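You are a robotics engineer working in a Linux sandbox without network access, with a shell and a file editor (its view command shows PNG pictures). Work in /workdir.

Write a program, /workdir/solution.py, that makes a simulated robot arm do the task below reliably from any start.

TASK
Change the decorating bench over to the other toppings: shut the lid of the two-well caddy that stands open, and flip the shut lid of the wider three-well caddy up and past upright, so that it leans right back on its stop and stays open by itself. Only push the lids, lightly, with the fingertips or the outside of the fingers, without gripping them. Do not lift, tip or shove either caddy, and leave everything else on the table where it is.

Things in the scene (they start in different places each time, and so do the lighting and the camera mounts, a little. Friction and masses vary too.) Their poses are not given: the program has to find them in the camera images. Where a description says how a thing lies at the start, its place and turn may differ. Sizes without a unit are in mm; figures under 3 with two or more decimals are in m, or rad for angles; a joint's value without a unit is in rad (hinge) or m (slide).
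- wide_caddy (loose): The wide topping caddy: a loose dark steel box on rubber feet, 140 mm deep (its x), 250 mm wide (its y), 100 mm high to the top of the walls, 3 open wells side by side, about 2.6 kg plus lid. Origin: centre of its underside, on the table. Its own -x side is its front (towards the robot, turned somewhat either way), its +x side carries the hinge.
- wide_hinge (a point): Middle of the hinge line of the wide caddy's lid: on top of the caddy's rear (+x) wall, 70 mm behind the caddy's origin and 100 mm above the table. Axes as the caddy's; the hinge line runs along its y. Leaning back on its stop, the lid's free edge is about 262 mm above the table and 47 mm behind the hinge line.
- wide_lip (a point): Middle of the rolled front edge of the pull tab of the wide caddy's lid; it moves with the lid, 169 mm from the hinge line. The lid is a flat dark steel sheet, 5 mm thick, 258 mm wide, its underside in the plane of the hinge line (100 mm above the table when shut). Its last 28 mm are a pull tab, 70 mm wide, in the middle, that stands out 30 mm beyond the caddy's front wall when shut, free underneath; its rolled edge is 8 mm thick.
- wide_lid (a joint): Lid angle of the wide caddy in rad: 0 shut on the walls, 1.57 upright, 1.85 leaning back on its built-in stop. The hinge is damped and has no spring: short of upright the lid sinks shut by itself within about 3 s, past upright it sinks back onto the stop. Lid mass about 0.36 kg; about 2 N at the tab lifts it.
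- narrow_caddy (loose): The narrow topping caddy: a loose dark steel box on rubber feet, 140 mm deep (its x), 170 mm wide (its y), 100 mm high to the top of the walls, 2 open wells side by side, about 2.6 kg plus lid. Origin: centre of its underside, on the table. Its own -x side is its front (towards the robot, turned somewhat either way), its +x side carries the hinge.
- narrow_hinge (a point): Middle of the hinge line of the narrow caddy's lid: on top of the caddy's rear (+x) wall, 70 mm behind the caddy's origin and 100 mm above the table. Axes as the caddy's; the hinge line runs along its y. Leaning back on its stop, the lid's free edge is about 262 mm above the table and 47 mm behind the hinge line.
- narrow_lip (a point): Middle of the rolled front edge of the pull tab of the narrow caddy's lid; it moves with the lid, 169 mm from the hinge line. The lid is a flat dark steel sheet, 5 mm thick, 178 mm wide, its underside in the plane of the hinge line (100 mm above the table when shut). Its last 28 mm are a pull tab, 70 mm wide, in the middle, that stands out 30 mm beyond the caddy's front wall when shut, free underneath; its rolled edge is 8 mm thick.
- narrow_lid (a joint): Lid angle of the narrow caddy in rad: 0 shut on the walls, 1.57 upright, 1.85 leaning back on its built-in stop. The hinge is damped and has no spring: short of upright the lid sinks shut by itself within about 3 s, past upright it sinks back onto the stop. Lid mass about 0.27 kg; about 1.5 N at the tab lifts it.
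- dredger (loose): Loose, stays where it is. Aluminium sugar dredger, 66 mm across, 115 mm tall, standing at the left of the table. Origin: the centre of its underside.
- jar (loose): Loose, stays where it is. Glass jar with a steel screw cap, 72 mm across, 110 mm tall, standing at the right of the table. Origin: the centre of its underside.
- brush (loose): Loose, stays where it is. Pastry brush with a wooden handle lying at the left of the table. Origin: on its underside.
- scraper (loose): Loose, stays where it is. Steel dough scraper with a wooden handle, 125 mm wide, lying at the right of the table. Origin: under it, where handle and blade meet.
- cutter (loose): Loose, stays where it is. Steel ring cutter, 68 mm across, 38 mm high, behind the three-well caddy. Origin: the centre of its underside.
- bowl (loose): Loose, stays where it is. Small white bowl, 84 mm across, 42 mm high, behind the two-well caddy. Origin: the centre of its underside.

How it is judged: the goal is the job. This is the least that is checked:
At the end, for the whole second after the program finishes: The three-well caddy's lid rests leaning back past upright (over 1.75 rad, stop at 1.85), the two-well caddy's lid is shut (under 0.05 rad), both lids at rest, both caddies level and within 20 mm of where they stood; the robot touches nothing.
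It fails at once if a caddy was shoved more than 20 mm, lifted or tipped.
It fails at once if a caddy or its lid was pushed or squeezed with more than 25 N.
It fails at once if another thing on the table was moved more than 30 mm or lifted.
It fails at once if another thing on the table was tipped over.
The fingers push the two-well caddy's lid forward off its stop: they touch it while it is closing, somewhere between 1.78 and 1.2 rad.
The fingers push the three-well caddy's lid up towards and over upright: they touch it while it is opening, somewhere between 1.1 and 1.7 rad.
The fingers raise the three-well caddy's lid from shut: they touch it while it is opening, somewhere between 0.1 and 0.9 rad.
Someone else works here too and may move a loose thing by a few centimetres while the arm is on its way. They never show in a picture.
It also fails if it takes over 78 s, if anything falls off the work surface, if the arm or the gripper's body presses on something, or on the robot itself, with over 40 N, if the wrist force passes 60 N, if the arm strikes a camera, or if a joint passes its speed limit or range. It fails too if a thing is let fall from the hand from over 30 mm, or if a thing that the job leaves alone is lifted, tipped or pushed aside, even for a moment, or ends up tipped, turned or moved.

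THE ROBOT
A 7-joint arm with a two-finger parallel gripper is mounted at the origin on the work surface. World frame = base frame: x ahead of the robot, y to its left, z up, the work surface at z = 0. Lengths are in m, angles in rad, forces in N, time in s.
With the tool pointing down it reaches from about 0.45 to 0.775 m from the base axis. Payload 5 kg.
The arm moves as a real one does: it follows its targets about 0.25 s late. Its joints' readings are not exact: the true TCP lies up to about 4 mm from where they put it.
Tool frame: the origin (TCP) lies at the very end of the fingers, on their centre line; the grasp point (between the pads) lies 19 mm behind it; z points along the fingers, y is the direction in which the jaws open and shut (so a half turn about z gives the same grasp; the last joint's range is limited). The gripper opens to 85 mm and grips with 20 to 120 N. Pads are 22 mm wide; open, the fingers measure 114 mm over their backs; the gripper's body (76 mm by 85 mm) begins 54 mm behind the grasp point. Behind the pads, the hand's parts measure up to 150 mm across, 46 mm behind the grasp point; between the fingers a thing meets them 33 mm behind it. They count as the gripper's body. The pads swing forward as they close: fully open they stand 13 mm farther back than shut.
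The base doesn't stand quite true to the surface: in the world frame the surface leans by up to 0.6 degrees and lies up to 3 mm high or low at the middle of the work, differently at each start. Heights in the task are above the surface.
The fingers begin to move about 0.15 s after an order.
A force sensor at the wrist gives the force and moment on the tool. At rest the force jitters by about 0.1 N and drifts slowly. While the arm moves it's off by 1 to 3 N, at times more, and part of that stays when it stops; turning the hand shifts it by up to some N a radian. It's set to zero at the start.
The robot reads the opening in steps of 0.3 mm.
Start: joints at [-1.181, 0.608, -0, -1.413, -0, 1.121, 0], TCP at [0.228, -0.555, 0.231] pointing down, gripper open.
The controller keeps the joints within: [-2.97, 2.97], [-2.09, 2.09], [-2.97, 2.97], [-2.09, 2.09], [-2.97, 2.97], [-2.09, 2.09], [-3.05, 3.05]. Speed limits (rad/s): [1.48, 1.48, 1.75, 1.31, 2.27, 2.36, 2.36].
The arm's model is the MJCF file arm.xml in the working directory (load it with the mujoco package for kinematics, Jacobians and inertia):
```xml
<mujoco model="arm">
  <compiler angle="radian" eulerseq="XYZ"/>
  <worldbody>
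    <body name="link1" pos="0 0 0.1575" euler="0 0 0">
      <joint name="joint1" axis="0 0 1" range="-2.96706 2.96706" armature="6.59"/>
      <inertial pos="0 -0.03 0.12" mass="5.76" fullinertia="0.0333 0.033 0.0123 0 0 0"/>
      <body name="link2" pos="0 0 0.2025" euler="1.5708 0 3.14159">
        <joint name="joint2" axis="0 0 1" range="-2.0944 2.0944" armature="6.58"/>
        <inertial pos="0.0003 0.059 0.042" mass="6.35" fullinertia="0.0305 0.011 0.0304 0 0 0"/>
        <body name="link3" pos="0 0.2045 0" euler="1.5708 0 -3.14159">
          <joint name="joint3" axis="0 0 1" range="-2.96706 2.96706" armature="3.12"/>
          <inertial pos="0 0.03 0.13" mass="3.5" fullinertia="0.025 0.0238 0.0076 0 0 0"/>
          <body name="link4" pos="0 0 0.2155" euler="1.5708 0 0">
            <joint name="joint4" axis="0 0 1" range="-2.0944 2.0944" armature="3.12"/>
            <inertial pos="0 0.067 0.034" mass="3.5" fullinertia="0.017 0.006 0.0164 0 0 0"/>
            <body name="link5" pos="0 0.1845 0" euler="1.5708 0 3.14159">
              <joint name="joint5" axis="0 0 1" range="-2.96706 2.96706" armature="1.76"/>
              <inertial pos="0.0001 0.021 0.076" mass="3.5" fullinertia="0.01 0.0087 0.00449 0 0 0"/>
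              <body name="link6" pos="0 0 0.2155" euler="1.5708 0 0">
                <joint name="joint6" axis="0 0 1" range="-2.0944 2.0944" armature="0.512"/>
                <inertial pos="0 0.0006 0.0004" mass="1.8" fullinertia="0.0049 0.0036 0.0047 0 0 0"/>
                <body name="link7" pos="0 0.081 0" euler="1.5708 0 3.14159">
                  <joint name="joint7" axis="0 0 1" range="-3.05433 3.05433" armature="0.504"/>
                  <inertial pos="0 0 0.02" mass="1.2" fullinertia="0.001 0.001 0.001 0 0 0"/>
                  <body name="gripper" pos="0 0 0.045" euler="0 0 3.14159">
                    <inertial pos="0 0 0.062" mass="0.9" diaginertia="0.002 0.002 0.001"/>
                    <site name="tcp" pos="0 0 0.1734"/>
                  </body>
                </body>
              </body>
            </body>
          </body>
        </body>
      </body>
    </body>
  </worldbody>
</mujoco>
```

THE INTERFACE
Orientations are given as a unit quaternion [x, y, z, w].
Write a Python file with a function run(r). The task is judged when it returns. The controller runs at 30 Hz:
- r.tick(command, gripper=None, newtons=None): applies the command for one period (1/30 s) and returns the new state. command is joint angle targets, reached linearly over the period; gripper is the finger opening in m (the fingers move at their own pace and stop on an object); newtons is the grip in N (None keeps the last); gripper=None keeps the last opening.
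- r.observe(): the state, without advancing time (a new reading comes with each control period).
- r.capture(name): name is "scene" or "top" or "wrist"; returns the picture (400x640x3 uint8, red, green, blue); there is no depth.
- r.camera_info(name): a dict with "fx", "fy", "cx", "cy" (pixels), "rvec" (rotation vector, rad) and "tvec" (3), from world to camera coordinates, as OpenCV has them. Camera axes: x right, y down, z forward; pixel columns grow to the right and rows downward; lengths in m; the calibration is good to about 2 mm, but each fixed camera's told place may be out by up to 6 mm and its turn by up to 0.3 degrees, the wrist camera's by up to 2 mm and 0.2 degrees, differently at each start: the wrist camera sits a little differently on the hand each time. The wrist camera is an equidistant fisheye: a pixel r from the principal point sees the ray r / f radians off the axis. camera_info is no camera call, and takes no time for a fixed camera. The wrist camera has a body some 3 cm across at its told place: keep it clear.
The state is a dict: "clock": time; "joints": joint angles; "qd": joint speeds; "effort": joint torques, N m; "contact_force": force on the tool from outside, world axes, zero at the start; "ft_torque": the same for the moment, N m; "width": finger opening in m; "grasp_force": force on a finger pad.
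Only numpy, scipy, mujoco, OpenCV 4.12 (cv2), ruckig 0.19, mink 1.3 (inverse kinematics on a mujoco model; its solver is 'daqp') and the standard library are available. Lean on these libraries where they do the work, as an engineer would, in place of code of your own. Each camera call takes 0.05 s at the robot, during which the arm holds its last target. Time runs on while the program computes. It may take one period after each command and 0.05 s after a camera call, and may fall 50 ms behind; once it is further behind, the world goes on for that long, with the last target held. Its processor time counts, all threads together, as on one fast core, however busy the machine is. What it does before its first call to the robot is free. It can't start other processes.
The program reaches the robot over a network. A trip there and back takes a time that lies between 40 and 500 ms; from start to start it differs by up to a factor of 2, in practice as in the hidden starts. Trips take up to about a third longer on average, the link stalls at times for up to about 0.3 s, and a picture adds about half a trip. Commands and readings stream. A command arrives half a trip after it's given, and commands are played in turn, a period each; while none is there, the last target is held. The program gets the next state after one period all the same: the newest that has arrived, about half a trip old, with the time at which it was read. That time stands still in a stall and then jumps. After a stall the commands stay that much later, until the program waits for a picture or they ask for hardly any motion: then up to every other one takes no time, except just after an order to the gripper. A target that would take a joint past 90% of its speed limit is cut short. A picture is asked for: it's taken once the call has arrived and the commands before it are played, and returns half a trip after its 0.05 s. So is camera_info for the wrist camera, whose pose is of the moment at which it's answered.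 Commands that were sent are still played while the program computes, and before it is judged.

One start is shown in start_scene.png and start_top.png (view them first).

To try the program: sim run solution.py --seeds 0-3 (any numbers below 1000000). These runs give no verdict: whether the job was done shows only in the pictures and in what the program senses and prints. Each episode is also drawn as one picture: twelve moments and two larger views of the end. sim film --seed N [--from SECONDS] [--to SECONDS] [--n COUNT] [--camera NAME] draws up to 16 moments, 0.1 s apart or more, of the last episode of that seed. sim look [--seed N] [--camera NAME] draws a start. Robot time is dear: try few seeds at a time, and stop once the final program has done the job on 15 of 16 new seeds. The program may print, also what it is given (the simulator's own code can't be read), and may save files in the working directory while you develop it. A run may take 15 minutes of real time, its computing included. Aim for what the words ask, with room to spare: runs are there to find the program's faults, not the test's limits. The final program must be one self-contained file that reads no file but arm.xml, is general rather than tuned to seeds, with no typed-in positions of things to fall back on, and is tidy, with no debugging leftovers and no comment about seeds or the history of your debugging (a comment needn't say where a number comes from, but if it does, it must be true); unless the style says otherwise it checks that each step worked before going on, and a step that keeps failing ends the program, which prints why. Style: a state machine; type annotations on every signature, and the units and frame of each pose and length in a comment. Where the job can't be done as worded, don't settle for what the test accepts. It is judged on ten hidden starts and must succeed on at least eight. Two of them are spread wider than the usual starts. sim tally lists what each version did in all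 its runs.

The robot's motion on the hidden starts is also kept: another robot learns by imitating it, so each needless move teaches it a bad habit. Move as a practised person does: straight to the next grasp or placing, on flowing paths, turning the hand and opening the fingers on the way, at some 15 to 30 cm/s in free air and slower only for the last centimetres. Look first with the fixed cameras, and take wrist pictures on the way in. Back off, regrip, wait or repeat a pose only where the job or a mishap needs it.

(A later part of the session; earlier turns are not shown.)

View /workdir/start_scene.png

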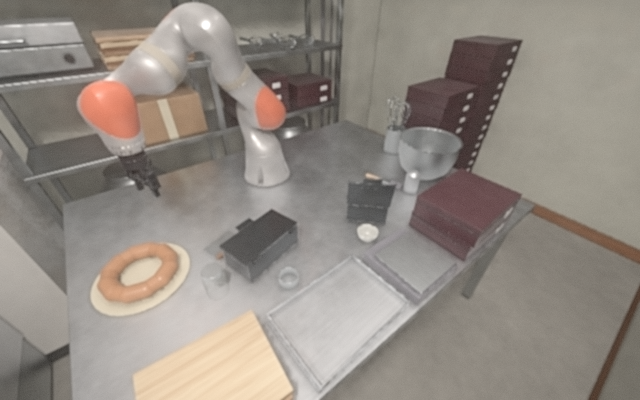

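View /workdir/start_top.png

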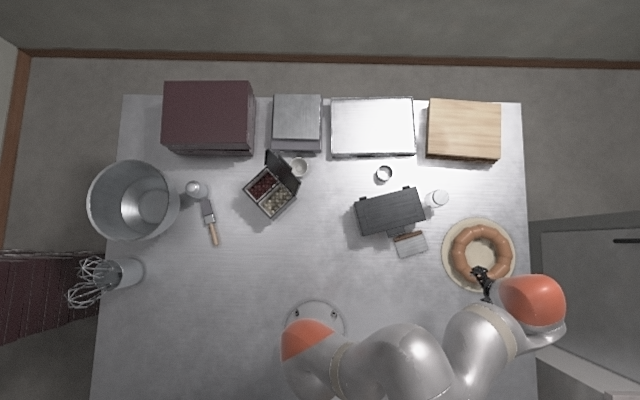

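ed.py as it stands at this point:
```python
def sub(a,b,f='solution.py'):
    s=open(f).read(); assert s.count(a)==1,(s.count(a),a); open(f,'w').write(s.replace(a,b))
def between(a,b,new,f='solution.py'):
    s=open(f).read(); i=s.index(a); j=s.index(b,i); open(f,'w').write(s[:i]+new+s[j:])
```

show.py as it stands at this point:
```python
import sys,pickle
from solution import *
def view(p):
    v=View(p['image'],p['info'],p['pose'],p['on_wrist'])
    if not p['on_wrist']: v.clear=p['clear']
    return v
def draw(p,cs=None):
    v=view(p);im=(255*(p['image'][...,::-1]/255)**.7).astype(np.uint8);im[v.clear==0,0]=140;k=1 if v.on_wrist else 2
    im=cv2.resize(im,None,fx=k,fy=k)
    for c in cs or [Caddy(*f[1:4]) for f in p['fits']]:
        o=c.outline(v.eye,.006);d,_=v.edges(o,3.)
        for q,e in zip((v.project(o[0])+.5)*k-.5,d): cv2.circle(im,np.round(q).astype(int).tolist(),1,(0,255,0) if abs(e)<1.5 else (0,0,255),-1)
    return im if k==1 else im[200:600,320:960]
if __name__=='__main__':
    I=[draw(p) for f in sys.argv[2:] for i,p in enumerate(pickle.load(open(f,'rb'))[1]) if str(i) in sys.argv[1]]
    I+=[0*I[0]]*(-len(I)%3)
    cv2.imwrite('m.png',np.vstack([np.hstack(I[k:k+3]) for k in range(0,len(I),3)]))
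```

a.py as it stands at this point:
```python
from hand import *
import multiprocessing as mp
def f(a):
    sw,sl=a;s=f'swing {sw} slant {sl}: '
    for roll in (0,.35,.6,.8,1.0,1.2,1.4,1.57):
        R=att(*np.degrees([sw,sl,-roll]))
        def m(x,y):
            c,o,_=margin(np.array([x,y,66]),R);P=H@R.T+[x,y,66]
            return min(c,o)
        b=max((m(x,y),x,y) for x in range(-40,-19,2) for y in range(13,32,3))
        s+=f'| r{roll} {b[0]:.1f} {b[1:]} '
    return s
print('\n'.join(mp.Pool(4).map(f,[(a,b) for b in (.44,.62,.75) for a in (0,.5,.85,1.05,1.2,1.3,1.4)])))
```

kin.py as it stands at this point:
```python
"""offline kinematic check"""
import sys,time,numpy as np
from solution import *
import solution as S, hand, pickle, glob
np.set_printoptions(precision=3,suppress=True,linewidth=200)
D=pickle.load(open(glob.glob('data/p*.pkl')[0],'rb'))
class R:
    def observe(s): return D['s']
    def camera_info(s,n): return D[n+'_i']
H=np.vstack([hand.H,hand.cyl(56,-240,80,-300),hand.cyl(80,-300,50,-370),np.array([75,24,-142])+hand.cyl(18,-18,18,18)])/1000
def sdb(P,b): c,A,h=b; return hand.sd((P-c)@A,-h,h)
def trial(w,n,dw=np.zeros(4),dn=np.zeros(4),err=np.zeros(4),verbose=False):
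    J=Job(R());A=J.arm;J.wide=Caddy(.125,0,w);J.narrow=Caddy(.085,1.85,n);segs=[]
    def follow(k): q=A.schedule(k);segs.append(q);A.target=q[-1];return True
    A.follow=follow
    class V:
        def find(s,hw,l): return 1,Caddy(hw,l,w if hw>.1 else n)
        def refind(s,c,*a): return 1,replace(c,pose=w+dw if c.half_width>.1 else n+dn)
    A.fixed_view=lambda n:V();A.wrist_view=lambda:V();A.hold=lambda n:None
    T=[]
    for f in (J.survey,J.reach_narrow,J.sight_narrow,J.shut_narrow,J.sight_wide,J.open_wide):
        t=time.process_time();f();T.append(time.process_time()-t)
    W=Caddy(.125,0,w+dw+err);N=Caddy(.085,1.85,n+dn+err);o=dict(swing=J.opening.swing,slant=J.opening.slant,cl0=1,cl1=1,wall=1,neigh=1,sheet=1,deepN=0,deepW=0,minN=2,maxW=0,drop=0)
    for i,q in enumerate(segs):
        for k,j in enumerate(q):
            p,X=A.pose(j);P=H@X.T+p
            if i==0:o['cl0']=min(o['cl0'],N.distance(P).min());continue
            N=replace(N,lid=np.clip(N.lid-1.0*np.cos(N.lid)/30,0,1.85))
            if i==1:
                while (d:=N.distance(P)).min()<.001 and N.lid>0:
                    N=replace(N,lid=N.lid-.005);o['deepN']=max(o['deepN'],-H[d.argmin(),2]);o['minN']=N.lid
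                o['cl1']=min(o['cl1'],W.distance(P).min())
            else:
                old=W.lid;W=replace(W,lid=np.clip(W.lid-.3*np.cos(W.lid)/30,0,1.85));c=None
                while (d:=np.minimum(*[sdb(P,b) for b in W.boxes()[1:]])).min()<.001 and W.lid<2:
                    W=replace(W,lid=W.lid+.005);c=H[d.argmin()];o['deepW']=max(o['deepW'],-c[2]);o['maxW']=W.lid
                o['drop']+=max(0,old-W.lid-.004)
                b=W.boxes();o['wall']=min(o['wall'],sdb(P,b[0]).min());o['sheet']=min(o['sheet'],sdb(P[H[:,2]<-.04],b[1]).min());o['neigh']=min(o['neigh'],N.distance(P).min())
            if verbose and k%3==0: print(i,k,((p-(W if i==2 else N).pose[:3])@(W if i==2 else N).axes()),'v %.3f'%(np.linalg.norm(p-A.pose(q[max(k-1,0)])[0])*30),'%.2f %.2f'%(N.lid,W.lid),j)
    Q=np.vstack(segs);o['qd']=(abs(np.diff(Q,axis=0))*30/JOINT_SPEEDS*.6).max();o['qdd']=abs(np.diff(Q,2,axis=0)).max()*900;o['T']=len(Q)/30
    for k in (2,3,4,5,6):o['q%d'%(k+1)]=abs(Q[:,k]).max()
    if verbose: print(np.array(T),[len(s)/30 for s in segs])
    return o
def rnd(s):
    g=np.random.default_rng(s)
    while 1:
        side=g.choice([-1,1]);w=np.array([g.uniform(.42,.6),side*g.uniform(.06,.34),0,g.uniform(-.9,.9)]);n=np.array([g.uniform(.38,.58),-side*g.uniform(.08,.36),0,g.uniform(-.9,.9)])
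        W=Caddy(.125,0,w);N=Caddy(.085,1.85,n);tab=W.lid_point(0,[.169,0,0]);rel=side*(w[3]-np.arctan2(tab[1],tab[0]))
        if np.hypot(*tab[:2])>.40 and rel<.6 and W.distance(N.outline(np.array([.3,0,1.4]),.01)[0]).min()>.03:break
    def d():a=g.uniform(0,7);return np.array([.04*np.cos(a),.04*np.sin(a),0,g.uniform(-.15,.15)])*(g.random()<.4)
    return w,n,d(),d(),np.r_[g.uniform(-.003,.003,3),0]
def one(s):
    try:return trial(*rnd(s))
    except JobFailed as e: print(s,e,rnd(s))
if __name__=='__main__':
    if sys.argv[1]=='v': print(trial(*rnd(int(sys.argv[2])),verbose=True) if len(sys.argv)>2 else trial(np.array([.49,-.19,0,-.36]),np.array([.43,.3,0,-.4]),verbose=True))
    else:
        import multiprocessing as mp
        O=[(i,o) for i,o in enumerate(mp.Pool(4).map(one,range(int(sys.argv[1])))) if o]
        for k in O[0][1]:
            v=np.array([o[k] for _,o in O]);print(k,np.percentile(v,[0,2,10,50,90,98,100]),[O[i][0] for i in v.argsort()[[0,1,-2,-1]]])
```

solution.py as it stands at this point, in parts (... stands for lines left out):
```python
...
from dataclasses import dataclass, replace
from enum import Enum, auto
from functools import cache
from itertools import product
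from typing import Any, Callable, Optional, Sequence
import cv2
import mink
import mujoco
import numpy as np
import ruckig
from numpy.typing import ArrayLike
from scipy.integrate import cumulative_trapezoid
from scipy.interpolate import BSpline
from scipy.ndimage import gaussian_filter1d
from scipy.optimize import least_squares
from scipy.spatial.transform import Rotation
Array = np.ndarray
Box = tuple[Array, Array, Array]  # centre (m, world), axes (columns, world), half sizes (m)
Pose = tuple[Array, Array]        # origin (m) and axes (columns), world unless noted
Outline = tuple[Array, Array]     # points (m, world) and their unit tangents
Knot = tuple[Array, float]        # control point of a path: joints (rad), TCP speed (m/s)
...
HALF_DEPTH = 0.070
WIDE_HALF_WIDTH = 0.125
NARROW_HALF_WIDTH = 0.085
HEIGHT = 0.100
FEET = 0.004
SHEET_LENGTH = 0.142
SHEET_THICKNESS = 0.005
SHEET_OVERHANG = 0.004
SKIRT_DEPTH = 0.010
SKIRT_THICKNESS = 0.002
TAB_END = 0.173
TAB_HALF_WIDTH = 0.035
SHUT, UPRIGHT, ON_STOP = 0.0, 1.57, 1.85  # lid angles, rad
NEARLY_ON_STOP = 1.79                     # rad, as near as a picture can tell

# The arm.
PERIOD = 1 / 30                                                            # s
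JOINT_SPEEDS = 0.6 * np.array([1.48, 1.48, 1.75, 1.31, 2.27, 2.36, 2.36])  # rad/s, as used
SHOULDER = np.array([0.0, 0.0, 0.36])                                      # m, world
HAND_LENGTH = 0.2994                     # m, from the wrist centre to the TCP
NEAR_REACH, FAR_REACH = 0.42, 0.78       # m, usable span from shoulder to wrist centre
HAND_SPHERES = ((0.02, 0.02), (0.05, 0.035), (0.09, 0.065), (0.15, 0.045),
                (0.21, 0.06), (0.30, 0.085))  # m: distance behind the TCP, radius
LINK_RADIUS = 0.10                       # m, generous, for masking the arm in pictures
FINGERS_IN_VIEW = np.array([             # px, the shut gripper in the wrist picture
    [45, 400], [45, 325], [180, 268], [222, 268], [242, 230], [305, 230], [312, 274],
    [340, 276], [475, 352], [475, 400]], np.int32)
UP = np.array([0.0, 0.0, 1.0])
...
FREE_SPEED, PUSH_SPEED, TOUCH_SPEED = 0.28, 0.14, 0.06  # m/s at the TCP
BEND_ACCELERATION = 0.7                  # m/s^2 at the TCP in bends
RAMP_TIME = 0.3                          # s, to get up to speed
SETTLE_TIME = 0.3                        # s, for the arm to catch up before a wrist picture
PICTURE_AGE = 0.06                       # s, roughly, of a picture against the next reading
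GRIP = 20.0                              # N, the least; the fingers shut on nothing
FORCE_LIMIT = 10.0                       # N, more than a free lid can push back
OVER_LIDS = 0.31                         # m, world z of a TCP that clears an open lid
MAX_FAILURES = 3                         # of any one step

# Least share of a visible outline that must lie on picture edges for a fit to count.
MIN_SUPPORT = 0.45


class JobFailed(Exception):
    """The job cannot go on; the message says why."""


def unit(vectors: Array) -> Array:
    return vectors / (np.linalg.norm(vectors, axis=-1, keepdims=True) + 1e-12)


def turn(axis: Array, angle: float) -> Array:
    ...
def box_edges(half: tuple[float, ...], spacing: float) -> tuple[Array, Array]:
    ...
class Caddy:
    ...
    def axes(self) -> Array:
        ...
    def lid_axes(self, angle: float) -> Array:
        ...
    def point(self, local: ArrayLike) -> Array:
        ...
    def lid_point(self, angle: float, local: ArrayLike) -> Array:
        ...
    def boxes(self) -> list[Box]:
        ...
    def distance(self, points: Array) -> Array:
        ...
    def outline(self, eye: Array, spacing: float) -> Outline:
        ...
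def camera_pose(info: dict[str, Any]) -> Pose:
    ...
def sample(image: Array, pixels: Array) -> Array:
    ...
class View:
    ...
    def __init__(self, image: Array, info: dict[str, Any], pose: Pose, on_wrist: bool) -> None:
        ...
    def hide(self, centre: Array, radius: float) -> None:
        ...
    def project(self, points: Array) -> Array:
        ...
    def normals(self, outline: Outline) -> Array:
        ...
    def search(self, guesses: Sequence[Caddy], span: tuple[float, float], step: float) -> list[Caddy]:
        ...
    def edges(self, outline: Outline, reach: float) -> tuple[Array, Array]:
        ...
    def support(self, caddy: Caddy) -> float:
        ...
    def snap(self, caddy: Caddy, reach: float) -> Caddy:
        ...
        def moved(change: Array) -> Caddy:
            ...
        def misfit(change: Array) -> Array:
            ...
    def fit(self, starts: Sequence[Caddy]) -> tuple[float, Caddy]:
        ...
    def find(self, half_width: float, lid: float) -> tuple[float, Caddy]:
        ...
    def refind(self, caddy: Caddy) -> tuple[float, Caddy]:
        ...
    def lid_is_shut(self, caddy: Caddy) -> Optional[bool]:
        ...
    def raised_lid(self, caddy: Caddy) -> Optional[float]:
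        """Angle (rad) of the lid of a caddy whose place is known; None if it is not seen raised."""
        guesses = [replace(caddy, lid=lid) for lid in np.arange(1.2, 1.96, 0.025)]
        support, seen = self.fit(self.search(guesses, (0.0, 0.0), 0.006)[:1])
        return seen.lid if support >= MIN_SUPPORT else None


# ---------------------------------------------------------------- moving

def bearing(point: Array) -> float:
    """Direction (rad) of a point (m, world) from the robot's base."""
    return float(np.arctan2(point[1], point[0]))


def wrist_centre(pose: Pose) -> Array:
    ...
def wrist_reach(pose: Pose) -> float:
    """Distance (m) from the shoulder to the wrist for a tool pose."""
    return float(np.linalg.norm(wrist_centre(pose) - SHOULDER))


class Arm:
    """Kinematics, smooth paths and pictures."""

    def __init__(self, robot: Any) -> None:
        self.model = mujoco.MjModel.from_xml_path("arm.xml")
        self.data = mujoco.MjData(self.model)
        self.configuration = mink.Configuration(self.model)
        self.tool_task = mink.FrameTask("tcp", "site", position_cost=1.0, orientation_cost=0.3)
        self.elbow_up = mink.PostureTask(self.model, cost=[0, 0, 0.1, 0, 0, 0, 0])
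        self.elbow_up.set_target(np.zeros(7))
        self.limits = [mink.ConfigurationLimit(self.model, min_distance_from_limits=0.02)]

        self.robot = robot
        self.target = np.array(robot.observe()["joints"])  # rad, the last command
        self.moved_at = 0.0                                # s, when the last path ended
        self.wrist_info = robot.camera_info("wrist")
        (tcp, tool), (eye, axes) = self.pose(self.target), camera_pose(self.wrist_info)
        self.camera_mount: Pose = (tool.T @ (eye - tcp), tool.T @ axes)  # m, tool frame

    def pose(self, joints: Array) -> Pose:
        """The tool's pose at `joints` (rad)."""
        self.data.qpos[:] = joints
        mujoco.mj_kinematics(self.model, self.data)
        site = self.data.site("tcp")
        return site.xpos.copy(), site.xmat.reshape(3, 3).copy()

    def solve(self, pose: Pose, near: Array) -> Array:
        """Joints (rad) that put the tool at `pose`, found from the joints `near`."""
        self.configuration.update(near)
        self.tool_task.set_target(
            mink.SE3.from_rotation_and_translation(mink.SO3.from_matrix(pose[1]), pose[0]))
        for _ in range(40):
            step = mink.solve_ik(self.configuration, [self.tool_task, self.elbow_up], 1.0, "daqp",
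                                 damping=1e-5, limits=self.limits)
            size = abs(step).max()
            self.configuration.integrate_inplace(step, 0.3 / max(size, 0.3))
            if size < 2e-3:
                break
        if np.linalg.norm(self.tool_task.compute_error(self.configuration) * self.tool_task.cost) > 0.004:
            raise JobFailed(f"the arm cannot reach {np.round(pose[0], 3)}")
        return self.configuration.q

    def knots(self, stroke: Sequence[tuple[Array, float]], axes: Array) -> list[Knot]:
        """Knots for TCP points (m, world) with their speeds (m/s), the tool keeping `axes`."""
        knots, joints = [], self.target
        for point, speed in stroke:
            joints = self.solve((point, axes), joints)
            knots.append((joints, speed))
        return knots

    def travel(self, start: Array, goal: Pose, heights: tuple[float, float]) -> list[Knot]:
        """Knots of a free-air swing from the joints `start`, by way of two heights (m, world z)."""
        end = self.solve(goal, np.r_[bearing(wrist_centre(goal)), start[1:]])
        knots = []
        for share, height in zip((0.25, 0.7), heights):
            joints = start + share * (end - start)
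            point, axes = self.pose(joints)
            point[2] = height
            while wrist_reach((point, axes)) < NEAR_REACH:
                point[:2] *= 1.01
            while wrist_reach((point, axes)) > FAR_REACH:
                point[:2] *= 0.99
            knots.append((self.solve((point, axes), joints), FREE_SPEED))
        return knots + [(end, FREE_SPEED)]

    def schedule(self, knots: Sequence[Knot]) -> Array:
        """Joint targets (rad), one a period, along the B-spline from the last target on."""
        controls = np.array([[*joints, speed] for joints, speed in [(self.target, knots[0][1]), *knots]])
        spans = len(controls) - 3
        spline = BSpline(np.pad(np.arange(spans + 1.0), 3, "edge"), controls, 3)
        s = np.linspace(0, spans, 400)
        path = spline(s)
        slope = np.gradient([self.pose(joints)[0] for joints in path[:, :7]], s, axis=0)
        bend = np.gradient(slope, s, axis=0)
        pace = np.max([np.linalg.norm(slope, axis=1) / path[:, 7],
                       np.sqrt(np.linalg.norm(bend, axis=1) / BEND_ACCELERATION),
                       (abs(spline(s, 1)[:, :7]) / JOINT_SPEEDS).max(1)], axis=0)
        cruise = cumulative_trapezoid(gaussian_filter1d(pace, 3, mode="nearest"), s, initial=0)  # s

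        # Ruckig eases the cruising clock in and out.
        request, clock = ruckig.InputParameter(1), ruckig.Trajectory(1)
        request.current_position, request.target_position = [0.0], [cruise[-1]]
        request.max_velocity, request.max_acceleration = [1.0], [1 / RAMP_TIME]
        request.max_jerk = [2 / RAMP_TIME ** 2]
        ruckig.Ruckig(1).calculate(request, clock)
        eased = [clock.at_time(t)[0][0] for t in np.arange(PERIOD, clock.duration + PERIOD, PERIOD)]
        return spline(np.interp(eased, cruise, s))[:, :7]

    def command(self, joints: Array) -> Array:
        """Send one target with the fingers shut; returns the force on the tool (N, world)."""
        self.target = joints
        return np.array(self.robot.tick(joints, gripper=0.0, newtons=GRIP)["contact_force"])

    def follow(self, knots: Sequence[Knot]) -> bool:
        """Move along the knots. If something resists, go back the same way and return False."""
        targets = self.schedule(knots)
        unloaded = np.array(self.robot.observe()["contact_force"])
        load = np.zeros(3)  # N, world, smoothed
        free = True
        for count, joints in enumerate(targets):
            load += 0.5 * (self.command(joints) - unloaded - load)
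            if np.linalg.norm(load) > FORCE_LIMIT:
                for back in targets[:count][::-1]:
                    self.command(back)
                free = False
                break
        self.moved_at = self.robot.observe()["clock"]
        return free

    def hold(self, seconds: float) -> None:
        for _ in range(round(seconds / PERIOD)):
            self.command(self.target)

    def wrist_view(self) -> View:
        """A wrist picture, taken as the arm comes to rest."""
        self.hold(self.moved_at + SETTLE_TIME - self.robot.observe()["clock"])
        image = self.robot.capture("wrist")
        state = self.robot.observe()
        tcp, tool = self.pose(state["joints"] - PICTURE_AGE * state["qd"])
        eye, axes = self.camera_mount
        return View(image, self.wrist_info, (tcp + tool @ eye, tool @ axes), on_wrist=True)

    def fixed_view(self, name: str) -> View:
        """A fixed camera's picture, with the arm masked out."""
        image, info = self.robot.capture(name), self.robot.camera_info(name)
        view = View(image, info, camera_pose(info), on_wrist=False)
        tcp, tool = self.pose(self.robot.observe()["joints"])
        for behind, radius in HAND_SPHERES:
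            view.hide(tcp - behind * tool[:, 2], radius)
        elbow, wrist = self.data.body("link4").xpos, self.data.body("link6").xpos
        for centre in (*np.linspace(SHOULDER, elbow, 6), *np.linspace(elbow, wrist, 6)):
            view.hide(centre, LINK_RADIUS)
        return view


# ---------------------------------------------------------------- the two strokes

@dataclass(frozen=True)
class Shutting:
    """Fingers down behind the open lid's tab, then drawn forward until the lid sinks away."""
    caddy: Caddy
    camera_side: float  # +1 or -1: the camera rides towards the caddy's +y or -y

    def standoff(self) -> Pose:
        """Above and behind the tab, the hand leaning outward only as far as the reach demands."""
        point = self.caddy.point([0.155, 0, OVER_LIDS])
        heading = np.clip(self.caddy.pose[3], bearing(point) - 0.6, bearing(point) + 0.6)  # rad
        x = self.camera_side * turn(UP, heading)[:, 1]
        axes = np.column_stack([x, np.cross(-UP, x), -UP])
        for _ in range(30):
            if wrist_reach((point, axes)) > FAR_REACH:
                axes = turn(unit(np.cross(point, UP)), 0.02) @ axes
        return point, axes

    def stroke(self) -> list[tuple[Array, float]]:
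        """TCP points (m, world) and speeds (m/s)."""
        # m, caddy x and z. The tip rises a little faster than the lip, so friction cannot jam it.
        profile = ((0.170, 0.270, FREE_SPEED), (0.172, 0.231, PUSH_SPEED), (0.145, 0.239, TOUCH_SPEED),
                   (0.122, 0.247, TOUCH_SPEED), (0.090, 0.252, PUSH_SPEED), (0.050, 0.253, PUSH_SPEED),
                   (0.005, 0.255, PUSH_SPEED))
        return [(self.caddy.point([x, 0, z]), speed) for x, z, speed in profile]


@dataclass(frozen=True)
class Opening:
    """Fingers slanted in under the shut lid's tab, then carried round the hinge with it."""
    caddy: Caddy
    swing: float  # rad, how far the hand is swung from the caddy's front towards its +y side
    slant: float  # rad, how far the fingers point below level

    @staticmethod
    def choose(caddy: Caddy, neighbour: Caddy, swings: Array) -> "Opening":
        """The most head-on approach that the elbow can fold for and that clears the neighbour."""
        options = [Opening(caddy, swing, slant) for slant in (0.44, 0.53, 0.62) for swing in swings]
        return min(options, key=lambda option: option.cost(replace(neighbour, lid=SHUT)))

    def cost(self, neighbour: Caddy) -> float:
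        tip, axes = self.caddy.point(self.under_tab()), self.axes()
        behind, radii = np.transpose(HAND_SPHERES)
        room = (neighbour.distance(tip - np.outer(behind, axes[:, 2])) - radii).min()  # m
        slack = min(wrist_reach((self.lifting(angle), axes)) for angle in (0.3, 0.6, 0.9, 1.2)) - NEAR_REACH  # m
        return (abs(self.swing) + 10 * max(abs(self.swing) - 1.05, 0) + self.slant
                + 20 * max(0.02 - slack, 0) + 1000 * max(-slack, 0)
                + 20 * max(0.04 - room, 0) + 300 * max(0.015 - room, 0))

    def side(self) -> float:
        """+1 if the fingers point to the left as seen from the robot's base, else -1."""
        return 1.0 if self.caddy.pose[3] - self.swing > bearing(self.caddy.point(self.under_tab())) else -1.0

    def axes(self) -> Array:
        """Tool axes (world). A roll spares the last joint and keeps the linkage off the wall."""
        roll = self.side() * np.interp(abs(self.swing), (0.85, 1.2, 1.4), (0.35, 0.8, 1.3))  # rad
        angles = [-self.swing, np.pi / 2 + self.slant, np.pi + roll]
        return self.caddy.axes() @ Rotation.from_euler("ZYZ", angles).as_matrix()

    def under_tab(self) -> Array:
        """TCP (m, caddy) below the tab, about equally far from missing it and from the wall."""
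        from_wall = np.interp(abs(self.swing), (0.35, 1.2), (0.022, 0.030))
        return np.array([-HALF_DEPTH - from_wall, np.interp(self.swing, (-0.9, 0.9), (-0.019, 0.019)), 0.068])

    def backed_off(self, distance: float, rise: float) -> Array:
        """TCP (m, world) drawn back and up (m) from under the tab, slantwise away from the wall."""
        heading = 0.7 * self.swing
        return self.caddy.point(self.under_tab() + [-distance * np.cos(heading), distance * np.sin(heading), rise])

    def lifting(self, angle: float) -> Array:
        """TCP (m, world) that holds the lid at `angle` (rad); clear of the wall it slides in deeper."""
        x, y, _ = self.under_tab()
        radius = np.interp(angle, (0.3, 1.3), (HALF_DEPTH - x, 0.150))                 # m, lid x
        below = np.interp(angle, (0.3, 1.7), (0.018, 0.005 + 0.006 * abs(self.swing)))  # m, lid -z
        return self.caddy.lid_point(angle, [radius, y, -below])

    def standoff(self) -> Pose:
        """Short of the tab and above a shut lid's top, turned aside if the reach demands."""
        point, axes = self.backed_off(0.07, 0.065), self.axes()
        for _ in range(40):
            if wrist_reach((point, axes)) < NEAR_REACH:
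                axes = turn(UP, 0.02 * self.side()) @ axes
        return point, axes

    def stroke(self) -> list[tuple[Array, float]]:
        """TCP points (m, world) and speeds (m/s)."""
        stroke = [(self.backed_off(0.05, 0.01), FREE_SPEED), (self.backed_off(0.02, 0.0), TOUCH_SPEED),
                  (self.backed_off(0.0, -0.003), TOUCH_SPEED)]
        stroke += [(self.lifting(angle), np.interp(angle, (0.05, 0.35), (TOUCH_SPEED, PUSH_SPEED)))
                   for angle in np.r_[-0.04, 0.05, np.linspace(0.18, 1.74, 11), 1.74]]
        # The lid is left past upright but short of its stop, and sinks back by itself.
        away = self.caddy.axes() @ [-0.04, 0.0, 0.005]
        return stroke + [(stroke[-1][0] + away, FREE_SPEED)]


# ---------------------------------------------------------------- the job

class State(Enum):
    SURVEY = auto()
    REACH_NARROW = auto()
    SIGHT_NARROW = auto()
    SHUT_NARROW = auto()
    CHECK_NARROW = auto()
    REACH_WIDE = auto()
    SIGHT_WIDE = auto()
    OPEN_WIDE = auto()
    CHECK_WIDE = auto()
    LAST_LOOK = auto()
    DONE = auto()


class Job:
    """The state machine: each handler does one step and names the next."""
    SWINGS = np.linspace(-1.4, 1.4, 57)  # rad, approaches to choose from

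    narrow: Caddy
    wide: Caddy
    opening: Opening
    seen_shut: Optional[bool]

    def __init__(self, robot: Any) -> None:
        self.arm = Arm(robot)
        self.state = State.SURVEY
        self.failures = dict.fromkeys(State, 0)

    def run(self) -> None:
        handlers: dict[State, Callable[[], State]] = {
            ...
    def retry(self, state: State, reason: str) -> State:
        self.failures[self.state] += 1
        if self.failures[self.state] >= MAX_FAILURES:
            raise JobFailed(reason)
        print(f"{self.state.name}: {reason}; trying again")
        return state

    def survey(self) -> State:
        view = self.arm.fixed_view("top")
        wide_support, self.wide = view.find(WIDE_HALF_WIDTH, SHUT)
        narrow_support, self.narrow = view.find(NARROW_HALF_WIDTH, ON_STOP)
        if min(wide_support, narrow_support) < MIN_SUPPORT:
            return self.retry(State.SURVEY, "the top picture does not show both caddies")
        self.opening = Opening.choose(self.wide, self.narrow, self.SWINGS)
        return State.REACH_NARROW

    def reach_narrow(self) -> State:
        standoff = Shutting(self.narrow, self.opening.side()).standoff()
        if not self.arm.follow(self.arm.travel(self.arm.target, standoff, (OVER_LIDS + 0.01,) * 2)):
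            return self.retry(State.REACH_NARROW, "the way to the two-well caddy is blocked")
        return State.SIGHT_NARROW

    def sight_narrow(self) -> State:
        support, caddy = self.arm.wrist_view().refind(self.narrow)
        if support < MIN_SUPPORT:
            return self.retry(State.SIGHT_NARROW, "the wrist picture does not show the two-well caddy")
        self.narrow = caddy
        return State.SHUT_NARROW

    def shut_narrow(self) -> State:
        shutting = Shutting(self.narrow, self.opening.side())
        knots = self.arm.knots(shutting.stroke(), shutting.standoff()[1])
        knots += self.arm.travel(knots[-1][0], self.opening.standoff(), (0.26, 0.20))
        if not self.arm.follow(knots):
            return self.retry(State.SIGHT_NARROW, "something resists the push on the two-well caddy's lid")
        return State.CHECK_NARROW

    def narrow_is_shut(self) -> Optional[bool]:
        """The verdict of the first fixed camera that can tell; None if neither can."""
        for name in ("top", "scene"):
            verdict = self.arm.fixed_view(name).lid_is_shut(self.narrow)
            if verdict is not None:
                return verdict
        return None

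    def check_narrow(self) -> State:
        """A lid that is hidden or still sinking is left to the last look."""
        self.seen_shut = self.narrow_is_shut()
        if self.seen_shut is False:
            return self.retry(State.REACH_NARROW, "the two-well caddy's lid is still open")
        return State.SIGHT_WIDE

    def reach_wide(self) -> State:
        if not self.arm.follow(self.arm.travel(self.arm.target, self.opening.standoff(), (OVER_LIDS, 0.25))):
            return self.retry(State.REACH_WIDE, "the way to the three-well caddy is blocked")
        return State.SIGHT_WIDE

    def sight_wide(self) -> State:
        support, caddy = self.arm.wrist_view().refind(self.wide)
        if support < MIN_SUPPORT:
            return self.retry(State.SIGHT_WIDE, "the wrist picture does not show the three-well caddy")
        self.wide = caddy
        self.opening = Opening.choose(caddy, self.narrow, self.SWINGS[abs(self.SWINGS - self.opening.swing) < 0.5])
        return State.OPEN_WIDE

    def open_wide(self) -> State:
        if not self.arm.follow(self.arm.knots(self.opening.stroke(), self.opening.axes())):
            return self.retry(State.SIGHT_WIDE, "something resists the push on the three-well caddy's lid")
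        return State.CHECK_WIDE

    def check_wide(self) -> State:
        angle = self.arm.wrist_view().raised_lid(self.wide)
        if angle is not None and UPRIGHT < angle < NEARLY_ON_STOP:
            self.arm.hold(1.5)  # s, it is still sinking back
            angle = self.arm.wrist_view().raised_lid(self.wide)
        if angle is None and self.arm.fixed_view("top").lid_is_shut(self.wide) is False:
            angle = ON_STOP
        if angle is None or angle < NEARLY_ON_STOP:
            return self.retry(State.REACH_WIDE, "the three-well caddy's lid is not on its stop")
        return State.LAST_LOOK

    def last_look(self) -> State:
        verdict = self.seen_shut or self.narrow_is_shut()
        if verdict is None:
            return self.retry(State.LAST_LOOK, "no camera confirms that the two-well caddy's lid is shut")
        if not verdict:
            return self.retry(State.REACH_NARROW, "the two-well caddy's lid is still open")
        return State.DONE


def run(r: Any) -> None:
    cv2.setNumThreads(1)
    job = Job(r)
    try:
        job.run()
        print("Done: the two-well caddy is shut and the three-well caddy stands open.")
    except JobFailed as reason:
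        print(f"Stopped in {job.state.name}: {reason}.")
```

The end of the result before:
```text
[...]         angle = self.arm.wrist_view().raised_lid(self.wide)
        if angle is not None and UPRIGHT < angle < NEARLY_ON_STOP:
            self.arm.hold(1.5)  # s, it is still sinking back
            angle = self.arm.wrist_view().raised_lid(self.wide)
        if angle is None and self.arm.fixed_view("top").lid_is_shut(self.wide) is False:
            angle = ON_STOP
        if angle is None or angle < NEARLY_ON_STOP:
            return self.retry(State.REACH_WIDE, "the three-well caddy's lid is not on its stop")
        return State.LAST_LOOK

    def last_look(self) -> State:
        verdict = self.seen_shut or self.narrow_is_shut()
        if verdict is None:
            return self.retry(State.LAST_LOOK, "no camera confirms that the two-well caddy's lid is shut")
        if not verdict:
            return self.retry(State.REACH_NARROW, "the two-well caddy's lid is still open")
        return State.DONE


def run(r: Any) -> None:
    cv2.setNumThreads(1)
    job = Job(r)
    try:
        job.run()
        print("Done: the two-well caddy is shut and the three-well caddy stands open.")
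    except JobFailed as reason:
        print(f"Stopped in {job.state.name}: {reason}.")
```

```bash
cd /workdir; python - <<'E'
from ed import *
between("# Least share of a visible","\n\nclass JobFailed",'''# The pictures.
MIN_SUPPORT = 0.5        # share of a visible outline that must lie on edges for a fit to count
AGREEMENT_BONUS = 0.1    # added to the support of a fit that other evidence agrees with
WELL_TEXTURE = 0.14      # local contrast (log brightness): toppings show more, a lid less
MAX_HEIGHT_ERROR = 0.012  # m, world z; a fit further off the table is false
''')
between("    def fit(","# ---------------------------------------------------------------- moving",'''    def fit(self, caddy: Caddy) -> Caddy:
        """Refine a rough placing."""
        for reach in (10.0, 6.0, 3.0, 3.0) if self.on_wrist else (4.0, 2.5, 2.0):  # px
            caddy = self.snap(caddy, reach)
        return caddy

    def best_fit(self, starts: Sequence[Caddy], agrees: Callable[[Caddy], bool]) -> Optional[Caddy]:
        """The best supported of the refined `starts`; None if none is credible."""
        best, best_score = None, MIN_SUPPORT
        for caddy in map(self.fit, starts):
            score = self.support(caddy) + AGREEMENT_BONUS * agrees(caddy)
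            if score > best_score and abs(caddy.pose[2]) < MAX_HEIGHT_ERROR:
                best, best_score = caddy, score
        return best

    def find(self, half_width: float, lid: float) -> Optional[Caddy]:
        """Search the arm's whole work area, x 0.33..0.69 and y -0.45..0.45 (m, world)."""
        def agrees(caddy: Caddy) -> bool:
            return self.wells_show(caddy) == (lid != SHUT)

        guesses = [Caddy(half_width, lid, np.array([0.51, y, 0.0, yaw]))
                   for y in np.linspace(-0.36, 0.36, 5) for yaw in np.linspace(-1.26, 1.26, 19)]
        return self.best_fit(self.search(guesses, (0.18, 0.09), 0.012)[:4], agrees)

    def refind(self, last: Caddy) -> Optional[Caddy]:
        """Search round where the caddy was last seen: someone may have moved it since."""
        def agrees(caddy: Caddy) -> bool:
            return bool(np.linalg.norm((caddy.pose - last.pose)[:2]) < 0.02)

        guesses = [replace(last, pose=last.pose + [0, 0, 0, yaw]) for yaw in np.linspace(-0.32, 0.32, 9)]
        return self.best_fit(self.search(guesses, (0.072, 0.072), 0.008)[:2] + [last], agrees)

    def raised_lid(self, caddy: Caddy) -> Optional[float]:
        """Angle (rad) of the lid of a caddy whose place is known; None if it is not seen raised."""
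        guesses = [replace(caddy, lid=lid) for lid in np.arange(1.2, 1.96, 0.025)]
        seen = self.fit(self.search(guesses, (0.0, 0.0), 0.006)[0])
        return seen.lid if self.support(seen) > MIN_SUPPORT else None

    def wells_show(self, caddy: Caddy) -> Optional[bool]:
        """Whether the caddy's top shows toppings rather than a plain lid; None if it is hidden."""
        inner = caddy.half_width - 0.015  # m
        grid = np.meshgrid(np.linspace(-0.05, 0.05, 11), np.linspace(-inner, inner, 35), HEIGHT)
        pixels = self.project(caddy.point(np.concatenate(grid, -1)))
        visible = sample(self.clear, pixels) > 0
        if visible.mean() < 0.25:
            return None
        contrast = cv2.morphologyEx(cv2.GaussianBlur(self.shade, (0, 0), 0.7), cv2.MORPH_GRADIENT,
                                    np.ones((5, 5), np.uint8))
        return bool(np.median(sample(contrast, pixels)[visible]) > WELL_TEXTURE)


''')
sub("(0.85, 1.2, 1.4), (0.35, 0.8, 1.3))","(1.0, 1.3), (0.35, 1.0))")
sub("np.interp(abs(self.swing), (0.35, 1.2), (0.022, 0.030))","np.interp(abs(self.swing), (0.4, 1.2, 1.35), (0.014, 0.021, 0.025)) + 0.02 * self.slant")
sub("for slant in (0.44, 0.53, 0.62) for","for slant in (0.44, 0.57, 0.70) for")
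sub('''        radius = np.interp(angle, (0.3, 1.3), (HALF_DEPTH - x, 0.150))                 # m, lid x
''','''        radius = HALF_DEPTH - x - np.interp(angle, (0.3, 1.3), (0.0, 0.013))            # m, lid x
''')
sub("np.linspace(-1.4, 1.4, 57)","np.linspace(-1.35, 1.35, 55)")
sub("    seen_shut: Optional[bool]\n","")
sub("        self.failures = dict.fromkeys(State, 0)\n","        self.failures = dict.fromkeys(State, 0)\n        self.narrow_seen_shut = False\n        self.wide_seen_open = False\n")
between("    def survey(","def run(r: Any)",'''    def survey(self) -> State:
        view = self.arm.fixed_view("scene" if self.failures[State.SURVEY] == 1 else "top")
        wide, narrow = view.find(WIDE_HALF_WIDTH, SHUT), view.find(NARROW_HALF_WIDTH, ON_STOP)
        if wide is None or narrow is None:
            return self.retry(State.SURVEY, "the fixed cameras do not show both caddies")
        self.wide, self.narrow = wide, narrow
        self.opening = Opening.choose(wide, narrow, self.SWINGS)
        return State.REACH_NARROW

    def reach_narrow(self) -> State:
        standoff = Shutting(self.narrow, self.opening.side()).standoff()
        if not self.arm.follow(self.arm.travel(self.arm.target, standoff, (OVER_LIDS + 0.01,) * 2)):
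            return self.retry(State.REACH_NARROW, "the way to the two-well caddy is blocked")
        return State.SIGHT_NARROW

    def sight_narrow(self) -> State:
        caddy = self.arm.wrist_view().refind(self.narrow) or self.arm.fixed_view("scene").refind(self.narrow)
        if caddy is None:
            return self.retry(State.SIGHT_NARROW, "the two-well caddy is not seen near where it was")
        self.narrow = caddy
        return State.SHUT_NARROW

    def shut_narrow(self) -> State:
        """The push flows on to the other caddy while the lid sinks."""
        shutting = Shutting(self.narrow, self.opening.side())
        knots = self.arm.knots(shutting.stroke(), shutting.standoff()[1])
        knots += self.arm.travel(knots[-1][0], self.opening.standoff(), (0.26, 0.20))
        if not self.arm.follow(knots):
            return self.retry(State.SIGHT_NARROW, "something resists the push on the two-well caddy's lid")
        return State.CHECK_NARROW

    def narrow_stays_open(self) -> bool:
        """Look from above, twice if the lid may still be sinking; notes if it is seen shut."""
        showing = self.arm.fixed_view("top").wells_show(self.narrow)
        if showing:
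            self.arm.hold(SINK_TIME)
            showing = self.arm.fixed_view("top").wells_show(self.narrow)
        self.narrow_seen_shut = showing is False
        return bool(showing)

    def check_narrow(self) -> State:
        """A lid that the arm hides is left to the last look."""
        if self.narrow_stays_open():
            return self.retry(State.REACH_NARROW, "the two-well caddy's lid is still open")
        return State.LAST_LOOK if self.wide_seen_open else State.SIGHT_WIDE

    def reach_wide(self) -> State:
        if not self.arm.follow(self.arm.travel(self.arm.target, self.opening.standoff(), (0.36, 0.25))):
            return self.retry(State.REACH_WIDE, "the way to the three-well caddy is blocked")
        self.arm.hold(SINK_TIME)
        if self.arm.fixed_view("top").wells_show(self.wide):
            self.wide_seen_open = True  # left alone, a lid stays open only on its stop
            return State.LAST_LOOK
        return State.SIGHT_WIDE

    def sight_wide(self) -> State:
        caddy = self.arm.wrist_view().refind(self.wide)
        if caddy is None:
            return self.retry(State.SIGHT_WIDE, "the three-well caddy is not seen near where it was")
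        self.wide = caddy
        nearby = self.SWINGS[abs(self.SWINGS - self.opening.swing) < 0.5]
        self.opening = Opening.choose(caddy, self.narrow, nearby)
        return State.OPEN_WIDE

    def open_wide(self) -> State:
        if not self.arm.follow(self.arm.knots(self.opening.stroke(), self.opening.axes())):
            return self.retry(State.SIGHT_WIDE, "something resists the push on the three-well caddy's lid")
        return State.CHECK_WIDE

    def check_wide(self) -> State:
        angle = self.arm.wrist_view().raised_lid(self.wide)
        if angle is None or angle < NEARLY_ON_STOP:
            self.arm.hold(SINK_TIME)
            angle = self.arm.wrist_view().raised_lid(self.wide)
        showing = self.arm.fixed_view("top").wells_show(self.wide)
        self.wide_seen_open = bool(showing if angle is None else angle > UPRIGHT and showing is not False)
        if not self.wide_seen_open:
            return self.retry(State.REACH_WIDE, "the three-well caddy's lid is not on its stop")
        return State.LAST_LOOK

    def last_look(self) -> State:
        """Confirm the two-well caddy's lid if the arm hid it before."""
        if not self.narrow_seen_shut and self.narrow_stays_open():
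            return self.retry(State.REACH_NARROW, "the two-well caddy's lid is still open")
        if not self.narrow_seen_shut:
            view = self.arm.fixed_view("scene")
            shut, opened = (view.refind(replace(self.narrow, lid=lid)) for lid in (SHUT, ON_STOP))
            if shut is None or (opened is not None and view.support(opened) > view.support(shut)):
                return self.retry(State.LAST_LOOK, "no camera confirms that the two-well caddy's lid is shut")
        return State.DONE


''')
sub("NEARLY_ON_STOP = 1.79                     # rad, as near as a picture can tell\n","NEARLY_ON_STOP = 1.77                     # rad, as near as a picture can tell\nSINK_TIME = 1.5                           # s, allowed for a lid that is already on its way\n")
between("    R=_Rec(r)","    try: _run",'''    R=_Rec(r); vi=View.__init__; fit=View.best_fit; rl=View.raised_lid; ws=Job.check_narrow; ow=Job.open_wide
    def init(s,image,info,pose,on_wrist):
        vi(s,image,info,pose,on_wrist); s.k=len(R.pics); R.pics.append(dict(image=image,info=info,pose=pose,on_wrist=on_wrist,clear=s.clear,state=r.observe(),fits=[]))
    def f(s,st,ag):
        c=fit(s,st,ag)
        if c is None: print('no fit'); return c
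        u=s.support(c);R.pics[s.k]['fits'].append((u,c.half_width,c.lid,c.pose,st[-1].pose))
        print('t%.2f'%R.pics[s.k]['state']['clock'],'wrist' if s.on_wrist else 'fixed','W' if c.half_width>.1 else 'N','lid %.2f sup %.2f'%(c.lid,u),c.pose); return c
    def g(s,c): a=rl(s,c); print('angle',a); return a
    def h(s): print('swing %.2f slant %.2f shut %s'%(s.opening.swing,s.opening.slant,s.narrow_seen_shut)); return ow(s)
    View.__init__=init; View.best_fit=f; View.raised_lid=g; Job.open_wide=h
''','rec.txt')
s=open('kin.py').read().replace("return 1,","return ").replace("N.lid-1.0*","N.lid-1.4*").replace("np.minimum(*[sdb(P,b) for b in W.boxes()[1:]])","np.min([sdb(P,b) for b in W.boxes()[1:]],0)");open('kin.py','w').write(s)
E
export OMP_NUM_THREADS=1 OPENBLAS_NUM_THREADS=1; python kin.py 300
cat > cap.py <<'E'
from show import *
import glob,time,multiprocessing as mp
cv2.setNumThreads(1)
def one(f):
    P=pickle.load(open(f,'rb'))[1];w=[p for p in P if p['on_wrist']][:2];g=np.random.default_rng(0);s=f
    for p in w:
        v=view(p);c=Caddy(*p['fits'][0][1:4]);c.pose[2]=0;c=v.fit(c);E=[];t=time.process_time()
        for _ in range(20):
            a=g.uniform(0,7);m=g.uniform(.01,.065);o=v.refind(replace(c,pose=c.pose*[1,1,0,1]+[m*np.cos(a),m*np.sin(a),0,g.uniform(-.25,.25)]))
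            E.append(999 if o is None else 1000*np.linalg.norm(o.lid_point(c.lid,[.169,0,0])-c.lid_point(c.lid,[.169,0,0])))
        s+=f' | {v.support(c):.2f} {np.sort(E)[[10,-3,-2,-1]].round(1)} {(time.process_time()-t)/20:.3f}'
    return s
print('\n'.join(mp.Pool(4).map(one,sys.argv[1:])))
E
python cap.py data/r*.pkl
cat > a.py <<'E'
from show import *
import glob
for f in sorted(glob.glob('data/p*.pkl')):
    D=pickle.load(open(f,'rb'))
    for n in('top','scene'):
        v=View(D[n],D[n+'_i'],camera_pose(D[n+'_i']),False);print(n,[c and (c.pose.round(3),round(v.support(c),2)) for c in (v.find(.125,0),v.find(.085,1.85))])
E
python a.py
```

```text
swing [-1.3  -1.05 -0.85  0.    0.75  1.05  1.35] [98, 70, 169, 215]
slant [0.44 0.44 0.44 0.44 0.57 0.7  0.7 ] [190, 198, 253, 8]
cl0 [0.04  0.042 0.043 0.048 0.061 0.076 0.079] [178, 213, 54, 79]
cl1 [0.021 0.024 0.03  0.044 0.071 0.09  0.099] [114, 237, 261, 254]
wall [0.011 0.012 0.014 0.016 0.019 0.02  0.022] [49, 149, 292, 253]
neigh [0.    0.022 0.049 0.307 0.449 0.531 0.566] [59, 141, 285, 225]
sheet [0.004 0.013 0.021 0.041 0.049 0.05  0.05 ] [98, 215, 224, 183]
deepN [0.018 0.022 0.022 0.026 0.026 0.034 0.042] [73, 0, 43, 6]
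deepW [0.013 0.013 0.014 0.018 0.025 0.025 0.025] [36, 243, 234, 296]
minN [1.011 1.044 1.09  1.182 1.231 1.243 1.255] [109, 174, 158, 258]
maxW [1.693 1.703 1.712 1.727 1.74  1.746 1.752] [74, 256, 79, 59]
drop [0. 0. 0. 0. 0. 0. 0.] [0, 1, 298, 299]
qd [0.392 0.434 0.486 0.6   0.601 0.601 0.601] [277, 131, 70, 241]
qdd [1.875 1.962 2.244 2.999 4.5   4.745 6.331] [258, 183, 63, 189]
T [ 9.9   10.264 10.833 11.783 13.433 14.3   15.   ] [16, 269, 61, 290]
q3 [0. 0. 0. 0. 0. 0. 0.] [170, 7, 131, 61]
q4 [1.413 1.56  1.808 2.003 2.051 2.066 2.068] [249, 40, 20, 8]
q5 [1.014 1.099 1.198 1.419 1.638 1.805 1.967] [26, 274, 149, 256]
q6 [1.252 1.264 1.292 1.409 1.539 1.579 1.703] [115, 22, 135, 299]
q7 [1.988 2.155 2.313 2.557 2.593 2.613 2.629] [98, 249, 143, 149]
data/r2166251.pkl | 0.72 [0.  0.1 0.1 0.4] 0.063 | 0.87 [0.1 0.1 0.1 0.1] 0.059
data/r2166276.pkl | 0.76 [1.2 6.2 6.2 6.3] 0.065 | 0.88 [0.1 0.1 0.1 0.2] 0.058
data/r2172060.pkl | 0.81 [0.  0.1 0.1 0.1] 0.063 | 0.89 [0.1 0.1 0.1 0.2] 0.057
data/r2172092.pkl | 0.92 [0.  0.1 0.1 0.7] 0.064 | 0.75 [0.1 0.3 0.3 0.3] 0.060
data/r2172097.pkl | 0.81 [0.  0.1 0.1 0.2] 0.060 | 0.92 [0.1 0.1 0.1 0.1] 0.056
data/r2172224.pkl | 0.85 [1.00e-01 3.00e-01 8.70e+00 9.99e+02] 0.060 | 0.85 [0.1 0.2 0.2 0.3] 0.058
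data/r2172242.pkl | 0.85 [0.  6.8 6.9 6.9] 0.061 | 0.70 [0.2 0.4 0.4 4.9] 0.061
data/r2172247.pkl | 0.84 [0.  0.1 0.1 0.1] 0.061 | 0.82 [0.1 0.1 0.1 0.2] 0.060
top [(array([ 0.522, -0.258,  0.   ,  0.56 ]), 0.93), (array([0.439, 0.316, 0.   , 0.199]), 0.67)]
scene [(array([ 0.527, -0.27 ,  0.   ,  0.584]), 0.69), (array([0.444, 0.293, 0.   , 0.291]), 0.73)]
top [(array([ 0.513, -0.264,  0.   , -0.286]), 0.71), (array([0.401, 0.259, 0.   , 0.059]), 0.74)]
scene [(array([ 0.524, -0.263,  0.   , -0.284]), 0.57), (array([0.398, 0.265, 0.   , 0.113]), 0.65)]
top [(array([ 0.523,  0.134,  0.   , -0.013]), 0.73), (array([ 0.47 , -0.123,  0.   ,  0.018]), 0.86)]
scene [(array([ 0.504,  0.143,  0.   , -0.   ]), 0.78), (array([ 0.452, -0.117,  0.   , -0.003]), 0.79)]
top [(array([ 0.493,  0.261,  0.   , -0.081]), 0.88), (array([ 0.5 , -0.16,  0.  , -0.59]), 0.73)]
scene [(array([ 0.486,  0.262,  0.   , -0.029]), 0.51), (array([ 0.501, -0.161,  0.   , -0.623]), 0.6)]
```

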